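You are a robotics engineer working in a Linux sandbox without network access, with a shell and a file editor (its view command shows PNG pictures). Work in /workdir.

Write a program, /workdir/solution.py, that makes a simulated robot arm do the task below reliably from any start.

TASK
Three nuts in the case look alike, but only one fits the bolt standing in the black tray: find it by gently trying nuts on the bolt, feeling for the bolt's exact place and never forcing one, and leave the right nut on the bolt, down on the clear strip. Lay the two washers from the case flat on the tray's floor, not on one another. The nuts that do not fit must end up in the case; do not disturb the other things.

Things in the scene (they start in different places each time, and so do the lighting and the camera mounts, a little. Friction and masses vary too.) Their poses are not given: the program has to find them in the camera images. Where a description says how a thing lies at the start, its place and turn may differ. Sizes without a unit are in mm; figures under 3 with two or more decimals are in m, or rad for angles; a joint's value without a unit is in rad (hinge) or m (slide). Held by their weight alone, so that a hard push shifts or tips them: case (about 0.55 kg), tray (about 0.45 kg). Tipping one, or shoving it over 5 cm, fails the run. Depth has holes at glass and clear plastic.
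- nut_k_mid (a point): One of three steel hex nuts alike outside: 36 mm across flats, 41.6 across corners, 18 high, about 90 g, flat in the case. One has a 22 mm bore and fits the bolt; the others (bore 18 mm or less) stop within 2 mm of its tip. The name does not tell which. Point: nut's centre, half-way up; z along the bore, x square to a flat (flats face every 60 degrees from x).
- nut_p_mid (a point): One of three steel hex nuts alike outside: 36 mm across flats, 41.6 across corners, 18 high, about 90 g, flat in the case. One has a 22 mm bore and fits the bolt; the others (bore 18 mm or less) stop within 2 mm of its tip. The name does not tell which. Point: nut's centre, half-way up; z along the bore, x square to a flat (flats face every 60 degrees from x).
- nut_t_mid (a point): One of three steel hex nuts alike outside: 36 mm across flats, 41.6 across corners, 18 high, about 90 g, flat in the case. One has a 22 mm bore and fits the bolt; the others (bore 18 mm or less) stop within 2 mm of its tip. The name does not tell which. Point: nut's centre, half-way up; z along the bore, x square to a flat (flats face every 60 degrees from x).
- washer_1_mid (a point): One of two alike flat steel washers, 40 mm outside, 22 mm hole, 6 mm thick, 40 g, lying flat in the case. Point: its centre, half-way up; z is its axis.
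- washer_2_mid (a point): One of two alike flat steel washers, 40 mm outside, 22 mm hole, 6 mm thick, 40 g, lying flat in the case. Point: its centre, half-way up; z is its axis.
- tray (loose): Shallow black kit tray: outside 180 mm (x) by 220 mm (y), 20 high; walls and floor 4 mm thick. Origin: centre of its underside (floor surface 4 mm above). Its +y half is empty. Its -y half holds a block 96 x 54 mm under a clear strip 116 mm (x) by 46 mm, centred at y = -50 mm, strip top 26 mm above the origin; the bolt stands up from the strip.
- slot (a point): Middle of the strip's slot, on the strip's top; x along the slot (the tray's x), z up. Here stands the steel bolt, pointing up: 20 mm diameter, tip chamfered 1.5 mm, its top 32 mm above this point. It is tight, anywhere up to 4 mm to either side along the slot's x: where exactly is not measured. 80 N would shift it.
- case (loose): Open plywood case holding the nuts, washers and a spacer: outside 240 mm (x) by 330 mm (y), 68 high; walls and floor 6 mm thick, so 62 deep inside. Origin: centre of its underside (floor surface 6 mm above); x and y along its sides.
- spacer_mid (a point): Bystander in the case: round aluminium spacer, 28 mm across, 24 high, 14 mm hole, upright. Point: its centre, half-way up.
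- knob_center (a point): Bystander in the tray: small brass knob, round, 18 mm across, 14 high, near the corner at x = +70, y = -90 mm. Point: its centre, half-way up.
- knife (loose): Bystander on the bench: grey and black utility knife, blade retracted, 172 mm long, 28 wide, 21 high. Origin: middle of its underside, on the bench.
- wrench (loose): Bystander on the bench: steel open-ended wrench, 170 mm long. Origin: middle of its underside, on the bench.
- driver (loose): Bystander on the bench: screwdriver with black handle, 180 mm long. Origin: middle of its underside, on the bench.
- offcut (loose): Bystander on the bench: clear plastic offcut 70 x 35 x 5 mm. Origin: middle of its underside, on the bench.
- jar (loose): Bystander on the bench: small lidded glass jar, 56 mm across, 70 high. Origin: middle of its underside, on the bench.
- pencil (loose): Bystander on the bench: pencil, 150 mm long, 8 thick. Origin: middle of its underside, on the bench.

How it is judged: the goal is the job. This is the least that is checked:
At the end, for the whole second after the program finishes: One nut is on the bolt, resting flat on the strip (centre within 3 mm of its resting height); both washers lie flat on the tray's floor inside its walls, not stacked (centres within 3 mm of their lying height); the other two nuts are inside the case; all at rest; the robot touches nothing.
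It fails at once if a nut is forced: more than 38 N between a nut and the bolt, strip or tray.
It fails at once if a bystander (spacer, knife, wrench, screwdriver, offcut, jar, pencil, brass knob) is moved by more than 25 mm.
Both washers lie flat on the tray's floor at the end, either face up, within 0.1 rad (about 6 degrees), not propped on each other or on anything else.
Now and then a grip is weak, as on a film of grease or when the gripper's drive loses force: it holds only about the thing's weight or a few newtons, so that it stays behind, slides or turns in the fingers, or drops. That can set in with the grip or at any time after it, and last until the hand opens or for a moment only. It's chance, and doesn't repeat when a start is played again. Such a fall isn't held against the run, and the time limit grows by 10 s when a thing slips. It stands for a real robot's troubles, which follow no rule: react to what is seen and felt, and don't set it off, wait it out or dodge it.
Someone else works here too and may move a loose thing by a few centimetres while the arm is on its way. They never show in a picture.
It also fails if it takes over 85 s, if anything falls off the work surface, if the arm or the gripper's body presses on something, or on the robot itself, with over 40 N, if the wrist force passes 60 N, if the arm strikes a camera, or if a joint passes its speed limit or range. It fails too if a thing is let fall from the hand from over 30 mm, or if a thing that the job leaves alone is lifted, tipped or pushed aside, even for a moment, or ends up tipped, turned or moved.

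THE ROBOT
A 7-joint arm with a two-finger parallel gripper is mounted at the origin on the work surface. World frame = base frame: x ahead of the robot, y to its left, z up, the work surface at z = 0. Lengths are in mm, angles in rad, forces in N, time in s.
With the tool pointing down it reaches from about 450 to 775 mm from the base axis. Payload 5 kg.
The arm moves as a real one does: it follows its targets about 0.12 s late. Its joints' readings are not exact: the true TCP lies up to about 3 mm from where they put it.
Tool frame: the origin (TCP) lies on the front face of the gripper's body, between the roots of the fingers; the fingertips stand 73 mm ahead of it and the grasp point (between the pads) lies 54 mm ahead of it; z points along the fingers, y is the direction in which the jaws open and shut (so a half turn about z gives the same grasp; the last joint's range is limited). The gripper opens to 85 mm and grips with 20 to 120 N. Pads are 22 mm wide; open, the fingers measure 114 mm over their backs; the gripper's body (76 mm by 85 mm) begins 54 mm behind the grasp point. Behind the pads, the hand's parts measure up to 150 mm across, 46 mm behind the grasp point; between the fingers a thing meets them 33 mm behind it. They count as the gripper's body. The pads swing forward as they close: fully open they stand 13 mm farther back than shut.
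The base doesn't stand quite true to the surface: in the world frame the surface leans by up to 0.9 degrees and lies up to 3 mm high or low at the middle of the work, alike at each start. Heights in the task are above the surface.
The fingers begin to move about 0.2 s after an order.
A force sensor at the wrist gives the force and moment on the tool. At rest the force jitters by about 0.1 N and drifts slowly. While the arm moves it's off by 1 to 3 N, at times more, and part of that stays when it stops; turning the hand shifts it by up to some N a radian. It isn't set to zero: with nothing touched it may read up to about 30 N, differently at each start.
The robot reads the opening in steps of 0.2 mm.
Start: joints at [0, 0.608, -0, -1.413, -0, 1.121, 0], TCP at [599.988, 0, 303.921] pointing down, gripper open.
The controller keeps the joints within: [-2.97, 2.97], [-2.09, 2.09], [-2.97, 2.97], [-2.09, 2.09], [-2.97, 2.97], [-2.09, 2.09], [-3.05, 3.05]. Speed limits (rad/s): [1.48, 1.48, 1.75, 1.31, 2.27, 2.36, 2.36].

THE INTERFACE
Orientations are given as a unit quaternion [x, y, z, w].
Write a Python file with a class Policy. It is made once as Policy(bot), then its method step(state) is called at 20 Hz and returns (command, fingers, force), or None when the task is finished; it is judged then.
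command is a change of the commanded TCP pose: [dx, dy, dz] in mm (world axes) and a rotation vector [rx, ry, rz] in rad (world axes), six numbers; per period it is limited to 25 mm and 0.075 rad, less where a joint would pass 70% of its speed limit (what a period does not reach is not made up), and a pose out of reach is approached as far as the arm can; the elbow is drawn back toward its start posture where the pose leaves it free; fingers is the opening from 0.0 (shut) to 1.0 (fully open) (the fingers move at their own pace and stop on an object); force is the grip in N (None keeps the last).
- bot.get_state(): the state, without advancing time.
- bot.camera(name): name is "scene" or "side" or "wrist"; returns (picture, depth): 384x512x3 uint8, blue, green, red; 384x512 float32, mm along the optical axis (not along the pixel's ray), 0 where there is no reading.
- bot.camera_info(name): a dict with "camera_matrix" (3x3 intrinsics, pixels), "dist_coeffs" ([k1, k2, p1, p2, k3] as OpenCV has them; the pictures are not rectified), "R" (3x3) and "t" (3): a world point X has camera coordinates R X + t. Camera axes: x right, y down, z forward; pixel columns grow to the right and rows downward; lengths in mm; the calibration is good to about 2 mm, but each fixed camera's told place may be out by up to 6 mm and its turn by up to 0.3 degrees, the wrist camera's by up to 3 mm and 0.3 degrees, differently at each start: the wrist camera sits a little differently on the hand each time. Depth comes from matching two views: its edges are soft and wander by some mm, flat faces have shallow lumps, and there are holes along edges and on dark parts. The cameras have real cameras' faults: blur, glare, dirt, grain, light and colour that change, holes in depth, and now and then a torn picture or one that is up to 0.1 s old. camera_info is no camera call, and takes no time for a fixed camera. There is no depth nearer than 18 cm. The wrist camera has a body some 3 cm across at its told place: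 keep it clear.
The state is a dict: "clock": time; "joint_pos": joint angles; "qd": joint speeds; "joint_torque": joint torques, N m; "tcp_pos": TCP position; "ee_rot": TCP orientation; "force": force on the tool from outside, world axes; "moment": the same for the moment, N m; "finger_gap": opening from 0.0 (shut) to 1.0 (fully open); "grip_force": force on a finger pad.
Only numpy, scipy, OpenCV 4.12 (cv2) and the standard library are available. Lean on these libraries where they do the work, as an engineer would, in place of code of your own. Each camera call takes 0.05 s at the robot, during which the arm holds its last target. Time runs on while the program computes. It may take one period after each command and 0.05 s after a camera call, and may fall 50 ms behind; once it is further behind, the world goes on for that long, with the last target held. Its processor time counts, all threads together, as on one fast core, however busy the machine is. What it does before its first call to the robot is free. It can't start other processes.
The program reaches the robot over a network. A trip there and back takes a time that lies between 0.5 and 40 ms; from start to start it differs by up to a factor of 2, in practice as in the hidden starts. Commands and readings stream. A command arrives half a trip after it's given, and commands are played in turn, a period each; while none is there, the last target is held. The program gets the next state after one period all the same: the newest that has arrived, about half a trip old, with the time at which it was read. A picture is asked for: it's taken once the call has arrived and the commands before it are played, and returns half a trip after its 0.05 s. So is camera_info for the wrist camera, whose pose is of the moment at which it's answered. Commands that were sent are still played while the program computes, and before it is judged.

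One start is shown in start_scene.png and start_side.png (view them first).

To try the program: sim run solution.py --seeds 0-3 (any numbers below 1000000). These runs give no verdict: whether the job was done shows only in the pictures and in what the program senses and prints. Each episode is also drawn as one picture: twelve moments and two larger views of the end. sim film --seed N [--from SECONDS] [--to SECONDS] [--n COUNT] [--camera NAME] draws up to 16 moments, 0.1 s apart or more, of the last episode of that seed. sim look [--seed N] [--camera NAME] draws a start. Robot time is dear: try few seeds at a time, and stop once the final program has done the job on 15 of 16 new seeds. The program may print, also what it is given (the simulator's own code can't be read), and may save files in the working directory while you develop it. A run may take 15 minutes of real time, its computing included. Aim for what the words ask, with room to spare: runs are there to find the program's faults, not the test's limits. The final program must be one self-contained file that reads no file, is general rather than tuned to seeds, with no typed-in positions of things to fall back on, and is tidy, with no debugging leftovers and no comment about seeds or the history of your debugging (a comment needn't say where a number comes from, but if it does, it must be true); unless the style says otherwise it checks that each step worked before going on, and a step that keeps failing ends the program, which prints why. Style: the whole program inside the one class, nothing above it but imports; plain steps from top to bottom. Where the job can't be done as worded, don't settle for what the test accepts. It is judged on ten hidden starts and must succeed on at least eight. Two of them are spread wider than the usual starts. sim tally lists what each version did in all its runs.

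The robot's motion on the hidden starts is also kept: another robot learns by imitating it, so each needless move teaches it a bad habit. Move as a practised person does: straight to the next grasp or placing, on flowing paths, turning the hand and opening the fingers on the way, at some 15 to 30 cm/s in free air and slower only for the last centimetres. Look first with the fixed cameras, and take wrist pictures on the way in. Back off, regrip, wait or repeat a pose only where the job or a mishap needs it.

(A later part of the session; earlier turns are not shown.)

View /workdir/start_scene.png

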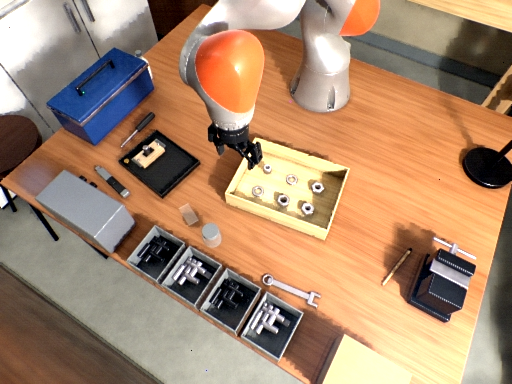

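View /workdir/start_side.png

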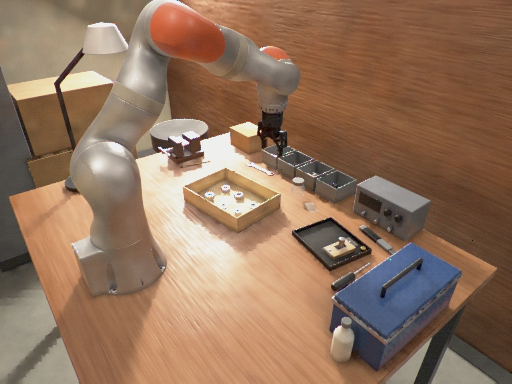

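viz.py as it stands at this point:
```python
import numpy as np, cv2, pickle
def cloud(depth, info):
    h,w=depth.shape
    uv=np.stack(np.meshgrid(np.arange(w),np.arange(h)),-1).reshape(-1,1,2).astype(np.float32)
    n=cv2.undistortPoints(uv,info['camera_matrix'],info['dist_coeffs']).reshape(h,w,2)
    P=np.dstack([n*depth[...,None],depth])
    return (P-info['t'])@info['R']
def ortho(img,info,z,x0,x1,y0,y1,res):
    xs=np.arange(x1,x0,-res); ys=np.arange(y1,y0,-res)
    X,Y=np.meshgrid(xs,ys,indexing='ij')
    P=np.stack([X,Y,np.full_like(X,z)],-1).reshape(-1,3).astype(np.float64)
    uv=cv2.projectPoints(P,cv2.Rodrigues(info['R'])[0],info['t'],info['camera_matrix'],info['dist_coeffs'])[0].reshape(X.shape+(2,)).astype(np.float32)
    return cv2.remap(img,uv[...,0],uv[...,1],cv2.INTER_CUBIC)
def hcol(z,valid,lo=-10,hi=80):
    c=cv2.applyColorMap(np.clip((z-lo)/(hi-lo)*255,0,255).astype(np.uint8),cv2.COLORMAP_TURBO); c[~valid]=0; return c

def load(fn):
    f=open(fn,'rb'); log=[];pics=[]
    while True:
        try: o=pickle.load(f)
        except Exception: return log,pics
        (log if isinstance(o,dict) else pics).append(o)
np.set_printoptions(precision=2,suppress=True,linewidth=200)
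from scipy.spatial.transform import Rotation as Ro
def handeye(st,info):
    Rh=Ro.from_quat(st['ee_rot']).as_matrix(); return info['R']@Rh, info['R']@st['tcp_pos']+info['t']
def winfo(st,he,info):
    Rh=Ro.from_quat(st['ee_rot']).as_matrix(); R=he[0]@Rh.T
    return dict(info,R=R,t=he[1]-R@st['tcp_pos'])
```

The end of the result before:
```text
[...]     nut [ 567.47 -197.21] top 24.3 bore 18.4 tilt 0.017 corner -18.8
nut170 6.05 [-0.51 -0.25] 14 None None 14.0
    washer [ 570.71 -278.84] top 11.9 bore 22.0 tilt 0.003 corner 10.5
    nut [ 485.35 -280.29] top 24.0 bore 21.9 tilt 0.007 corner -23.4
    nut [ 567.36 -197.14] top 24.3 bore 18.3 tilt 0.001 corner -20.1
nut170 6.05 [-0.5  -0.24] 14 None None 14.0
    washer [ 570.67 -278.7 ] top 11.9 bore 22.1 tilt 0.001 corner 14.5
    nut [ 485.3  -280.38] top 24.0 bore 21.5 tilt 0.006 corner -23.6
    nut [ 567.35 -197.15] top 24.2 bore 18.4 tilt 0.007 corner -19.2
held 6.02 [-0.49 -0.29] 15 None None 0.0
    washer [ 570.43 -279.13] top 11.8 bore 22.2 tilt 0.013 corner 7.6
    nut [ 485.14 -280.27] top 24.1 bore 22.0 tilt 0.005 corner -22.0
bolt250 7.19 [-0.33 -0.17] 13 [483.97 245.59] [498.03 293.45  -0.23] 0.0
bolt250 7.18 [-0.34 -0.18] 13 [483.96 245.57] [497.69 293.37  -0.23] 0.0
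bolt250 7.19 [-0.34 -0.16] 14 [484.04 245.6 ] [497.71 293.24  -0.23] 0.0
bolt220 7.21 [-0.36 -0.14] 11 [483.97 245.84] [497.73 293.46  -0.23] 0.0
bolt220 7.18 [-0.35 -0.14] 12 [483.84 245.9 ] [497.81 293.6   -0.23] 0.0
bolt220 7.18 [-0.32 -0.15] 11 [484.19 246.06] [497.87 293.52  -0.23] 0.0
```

```bash
cd /workdir; cat > devtail.py <<'E'


import pickle, os, time, inspect
_P = Policy
class Policy(_P):
    def __init__(s, bot):
        fn='/workdir/data/run_%d_%d.pkl'%(int(time.time()*1000)%10**8,os.getpid()); print('LOG',fn)
        s._f=open(fn,'wb'); s._tag=''
        cam=bot.camera
        class B:
            get_state=staticmethod(bot.get_state)
            def camera_info(_,n):
                i=bot.camera_info(n); pickle.dump(('info',n,i),s._f); return i
            def camera(_,n):
                a=bot.get_state(); r=cam(n); pickle.dump(('pic',n,r,a,bot.get_state()),s._f); return r
        super().__init__(B())
    def step(s, st):
        r=super().step(st)
        g=s.script; names=[]
        while g is not None and hasattr(g,'gi_code'):
            names.append(g.gi_code.co_name); g=g.gi_yieldfrom
        pickle.dump(dict(st,cmd=s.command.copy(),tag='/'.join(names[2:-1]),open=s.opening),s._f); s._f.flush()
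        return r
    def say(s,*a): print('%.2f'%s.bot.get_state()['clock'],*a)
    def look(s):
        old={id(p):p.xy for p in s.parts}
        v=super().look()
        mv=[(p.kind.name,np.round(p.xy-old[id(p)])) for p in s.parts if id(p) in old and p.view is v and np.linalg.norm(p.xy-old[id(p)])>7]
        if mv: s.say('MOVED',mv,'tcp',v.pose.round(0))
        if VERB: s.say('look',v.pose.round(2),'lvl %.1f'%v.level,[p.kind.name[0]+'%.0f'%p.bore for p in s.parts if p.view is v])
        return v
    def fit_tray(s,p,b=None):
        t=super().fit_tray(p,b)
        if b is not None and (t is None or np.linalg.norm(t[:2]-b[:2])>12): s.say('TRAY',b.round(2),t)
        return t
    def feel_down(s,a,b,c,speed=None):
        t=yield from super().feel_down(a,b,c,speed)
        s.say('feel',s.held and s.held.kind.name,'from %.1f to %.1f'%(a,b),t and 'touch %.1f (%.1f below slow)'%(t,a-t)); return t
    def way_to_contact(s,t):
        w=yield from super().way_to_contact(t)
        s.say('way',w.round(2),(np.mean(list(s.wrenches)[-3:],axis=0)-s.unloaded).round(2)); return w
    def try_nut(s,n):
        s.say('try',np.round(n.bores,1),[np.median(p.bores).round(1) for p in s.parts if p.kind is s.NUT],'side',np.round(s.side_errors,2),'reach %.1f ahead %.1f'%(s.reach_error,s.ahead))
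        yield from super().try_nut(n)
    def nut_is_seated(s,v,b):
        r=super().nut_is_seated(v,b)
        p=s.near(v.points,b,26); f=p[abs(p[:,2]-44)<2,:2]; o=len(f)>30 and s.fit_outline(f,b,24,1); b2=s.find_bolt(v)
        s.say('seated',r,'nut-bolt',o and b2 is not None and (o.xy-b2).round(2)); return r
E
cat > go.sh <<'E'
#!/bin/bash
# usage: go.sh seeds [verbose] [extra file]
cd /workdir; { cat solution.py devtail.py; echo "VERB=${2:-0}"; [ -n "$3" ] && cat $3; } > dev.py
sim run dev.py --seeds $1 > last.txt 2>&1; cat last.txt >> all.txt
python3 - <<'P'
import re,os
s=None
for l in open('/workdir/last.txt'):
    m=re.match(r'seed (\d+):',l)
    if m: s=m[1]
    m=re.search(r'LOG (\S+)',l)
    if m: os.replace(m[1],f'/workdir/data/r{s}.pkl')
    elif 'printed:' not in l: print(l.rstrip().replace('(forces smoothed over 0.04 s; joint_speed as a share of its limit)',''))
P
E
chmod +x go.sh; ./go.sh 0-2 1
```

```text
seed 0: ran (31.14 s, 0.14 s of it while the program computed)
  peaks : {'wrist_N': 23.49, 'joint_speed': 0.48}
    1.00 look [5.6115e+02 7.5040e+01 3.0815e+02 7.0000e-02] lvl 8.3 ['w23', 'n23', 'n19', 'n18']
    1.57 look [4.7474e+02 1.7812e+02 3.0759e+02 1.7000e-01] lvl 7.1 ['w23', 'n20', 'n18', 'w23']
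    2.67 look [4.7790e+02 1.7977e+02 1.8413e+02 1.7000e-01] lvl 8.1 ['w22', 'n22', 'n19', 'n17', 'w22']
    5.08 feel None from 84.4 to 70.4 touch 75.3 (9.2 below slow)
    7.58 look [ 6.2007e+02 -1.3060e+02  1.8508e+02  1.7000e-01] lvl 10.0 []
    9.28 feel washer from 81.9 to 71.9 touch 77.0 (4.9 below slow)
    10.29 look [ 6.2576e+02 -1.3471e+02  1.6694e+02  1.7000e-01] lvl 9.0 ['w23']
    11.86 look [470.1   91.48 188.06   0.69] lvl 7.4 ['n22', 'n18', 'w22']
    12.22 look [469.63  92.   174.95   0.7 ] lvl 8.0 ['n22', 'n18', 'w22']
    13.68 feel None from 78.7 to 71.7 touch 75.3 (3.4 below slow)
    15.84 look [ 5.4645e+02 -1.4750e+02  1.8499e+02  1.7000e-01] lvl 8.7 ['w22']
    17.44 feel washer from 81.5 to 71.5 touch 77.2 (4.3 below slow)
    18.45 look [ 5.4742e+02 -1.4661e+02  1.6675e+02  1.7000e-01] lvl 8.6 ['w22', 'w22']
    19.81 look [5.5880e+02 8.5660e+01 1.8704e+02 2.2000e-01] lvl 8.8 ['n22', 'n18', 'n17', 'w21']
    20.96 try [23.3 22.1 22.4 22.2 22.3] [np.float64(22.3), np.float64(18.5), np.float64(17.3)] side [-0.24 -0.2 ] reach -2.1 ahead -0.1
    23.02 look [ 6.0228e+02 -2.3301e+02  2.3089e+02  1.7000e-01] lvl 10.2 ['w23']
    26.07 feel nut from 139.2 to 130.3 None
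    28.22 feel nut from 107.2 to 98.3 touch 102.7 (4.5 below slow)
    29.38 look [ 6.0492e+02 -2.3298e+02  2.1403e+02  1.7000e-01] lvl 11.0 ['w22', 'n24']
    29.38 seated True nut-bolt [ 0.05 -0.01]
    Done: the nut is down on the strip and both washers lie in the tray.
seed 1: ran (34.95 s, 0.13 s of it while the program computed)
  peaks : {'wrist_N': 18.66, 'joint_speed': 0.58}
    1.07 look [ 5.4062e+02 -9.3000e+01  3.0879e+02 -3.0000e-02] lvl 7.2 ['w22', 'w23', 'n22', 'n20', 'n18']
    2.28 look [521.16 -91.2  183.83  -0.58] lvl 7.3 ['w21', 'w23', 'n22', 'n18', 'n17']
    4.73 feel None from 85.1 to 71.1 touch 75.7 (9.4 below slow)
    7.69 look [ 5.9978e+02  3.7231e+02  1.8654e+02 -6.0000e-02] lvl 7.2 []
    9.34 feel washer from 81.3 to 71.3 touch 76.6 (4.7 below slow)
    10.35 look [ 6.0224e+02  3.7390e+02  1.6656e+02 -6.0000e-02] lvl 6.2 ['w22']
    13.26 look [ 458.23 -280.88  187.88   -0.57] lvl 7.7 ['w23', 'n18', 'n17']
    14.71 feel None from 80.1 to 73.1 touch 76.8 (3.4 below slow)
    18.38 look [ 5.2196e+02  3.7514e+02  1.8685e+02 -5.0000e-02] lvl 6.2 ['w22']
    19.88 feel washer from 81.1 to 71.1 touch 77.4 (3.7 below slow)
    20.89 look [ 5.2281e+02  3.7748e+02  1.6836e+02 -5.0000e-02] lvl 7.7 ['w22', 'w22']
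    23.51 look [ 4.4616e+02 -1.9676e+02  1.8648e+02 -1.5000e-01] lvl 6.7 ['n22', 'n18', 'n17']
    24.66 try [22.2 22.1 22.1] [np.float64(22.1), np.float64(18.4), np.float64(17.2)] side [2.12 2.28] reach -2.2 ahead -0.1
    27.38 look [ 5.5728e+02  2.7971e+02  2.3053e+02 -5.0000e-02] lvl 6.3 ['w22']
    30.12 feel nut from 136.5 to 128.8 None
    32.02 feel nut from 104.5 to 96.8 touch 100.9 (3.5 below slow)
    33.19 look [ 5.5356e+02  2.8041e+02  2.1263e+02 -5.0000e-02] lvl 7.8 ['w22', 'w22', 'n24']
    33.19 seated True nut-bolt [0.48 0.2 ]
    Done: the nut is down on the strip and both washers lie in the tray.
seed 2: ran (35.65 s, 0.14 s of it while the program computed)
  peaks : {'wrist_N': 18.68, 'joint_speed': 0.43}
    1.60 look [ 4.7664e+02  2.1678e+02  3.0730e+02 -2.2000e-01] lvl 3.1 ['w23', 'w22', 'n19']
    2.12 look [ 3.9281e+02  3.0703e+02  3.0610e+02 -3.1000e-01] lvl 2.4 ['w23', 'w24', 'n19', 'n23', 'n18']
    3.23 look [ 4.7879e+02  2.9725e+02  1.8243e+02 -3.1000e-01] lvl 3.5 ['w22', 'w22', 'n19']
    5.42 feel None from 83.1 to 69.1 touch 75.2 (7.8 below slow)
    8.54 look [ 4.9421e+02 -2.1461e+02  1.8381e+02 -3.1000e-01] lvl 4.6 []
    10.14 feel washer from 82.1 to 72.1 touch 77.8 (4.3 below slow)
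    11.16 look [ 4.8979e+02 -2.2266e+02  1.6818e+02 -3.1000e-01] lvl 6.2 ['w23']
    13.87 look [ 4.9154e+02  3.7951e+02  1.8675e+02 -4.0000e-02] lvl 3.4 ['w22', 'n18', 'n21']
    15.32 feel None from 78.8 to 71.8 touch 75.3 (3.5 below slow)
    18.68 look [ 4.1345e+02 -1.9781e+02  1.8417e+02 -3.0000e-01] lvl 4.5 ['w22']
    20.23 feel washer from 82.4 to 72.4 touch 78.3 (4.1 below slow)
    21.25 look [ 4.1467e+02 -1.9730e+02  1.6860e+02 -3.0000e-01] lvl 6.1 ['w22', 'w22']
    23.26 look [385.92 218.4  187.5    0.84] lvl 3.5 ['n18', 'n23', 'n17']
    24.41 try [23.  21.3 22.5] [np.float64(18.6), np.float64(22.5), np.float64(17.5)] side [-0.4  -0.45] reach -0.8 ahead 0.1
    27.23 look [ 4.2344e+02 -2.9912e+02  2.2958e+02 -3.1000e-01] lvl 5.0 ['w22']
    30.52 feel nut from 140.7 to 131.1 None
    32.73 feel nut from 108.7 to 99.1 touch 104.3 (4.4 below slow)
    33.89 look [ 4.2436e+02 -2.9946e+02  2.1438e+02 -3.1000e-01] lvl 6.6 ['w22', 'n24']
    33.89 seated True nut-bolt [-0.11  0.38]
    Done: the nut is down on the strip and both washers lie in the tray.
seed 0 drawn, picture: /workdir/pics/film_13_0.png
seed 1 drawn, picture: /workdir/pics/film_13_1.png
seed 2 drawn, picture: /workdir/pics/film_13_2.png
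3 run
```

View /workdir/pics/film_13_1.png

```bash
cd /workdir; cat > plot.py <<'E'
from viz import *
import sys
log,pics=load(f'data/r{sys.argv[1]}.pkl')
t=np.array([l['clock'] for l in log]);P=np.array([l['tcp_pos'] for l in log]);F=np.array([l['force'] for l in log]);F-=F[0]
V=np.diff(P,axis=0)/np.diff(t)[:,None]; tm=t[1:]
W=1900;T0,T1=(float(sys.argv[2]),float(sys.argv[3])) if len(sys.argv)>2 else (0,t[-1])
def panel(series,lo,hi,name,H=230):
    im=np.full((H,W,3),255,np.uint8)
    for s in range(int(T0),int(T1)+1):
        x=int((s-T0)/(T1-T0)*W); cv2.line(im,(x,0),(x,H),(230,230,230)); cv2.putText(im,str(s),(x,H-3),0,.35,(0,0,0))
    for p in pics:
        if p[0]=='pic': x=int((p[3]['clock']-T0)/(T1-T0)*W); cv2.line(im,(x,0),(x,H),(200,150,255))
    y0=int((hi)/(hi-lo)*(H-15)); cv2.line(im,(0,y0),(W,y0),(200,200,200))
    for (a,b,c) in series: cv2.polylines(im,[np.c_[(a-T0)/(T1-T0)*W,(hi-b)/(hi-lo)*(H-15)].astype(np.int32)],False,c,1,cv2.LINE_AA)
    cv2.putText(im,f'{name} {lo}..{hi}',(5,15),0,.5,(0,0,0)); return im
im=np.vstack([panel([(tm,np.linalg.norm(V,axis=1),(0,0,0)),(tm,np.linalg.norm(V[:,:2],axis=1),(255,0,0))],0,350,'speed'),panel([(t,P[:,2],(0,0,0)),(t,np.array([l['finger_gap']*85 for l in log]),(0,150,0)),(t,np.array([l['grip_force'] for l in log]),(0,0,255))],0,320,'z gap grip'),panel([(t,F[:,i],c) for i,c in enumerate(((0,0,255),(0,160,0),(255,0,0)))],-10,25,'F')])
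h=np.full((330,W,3),255,np.uint8); cv2.polylines(h,[np.c_[W/2-P[:,1]*2,(330-P[:,2])*1.2].astype(np.int32)],False,(0,0,0),1,cv2.LINE_AA)
cv2.imwrite('plot.png',np.vstack([im,h]))
E
python3 plot.py 0
```

View /workdir/plot.png

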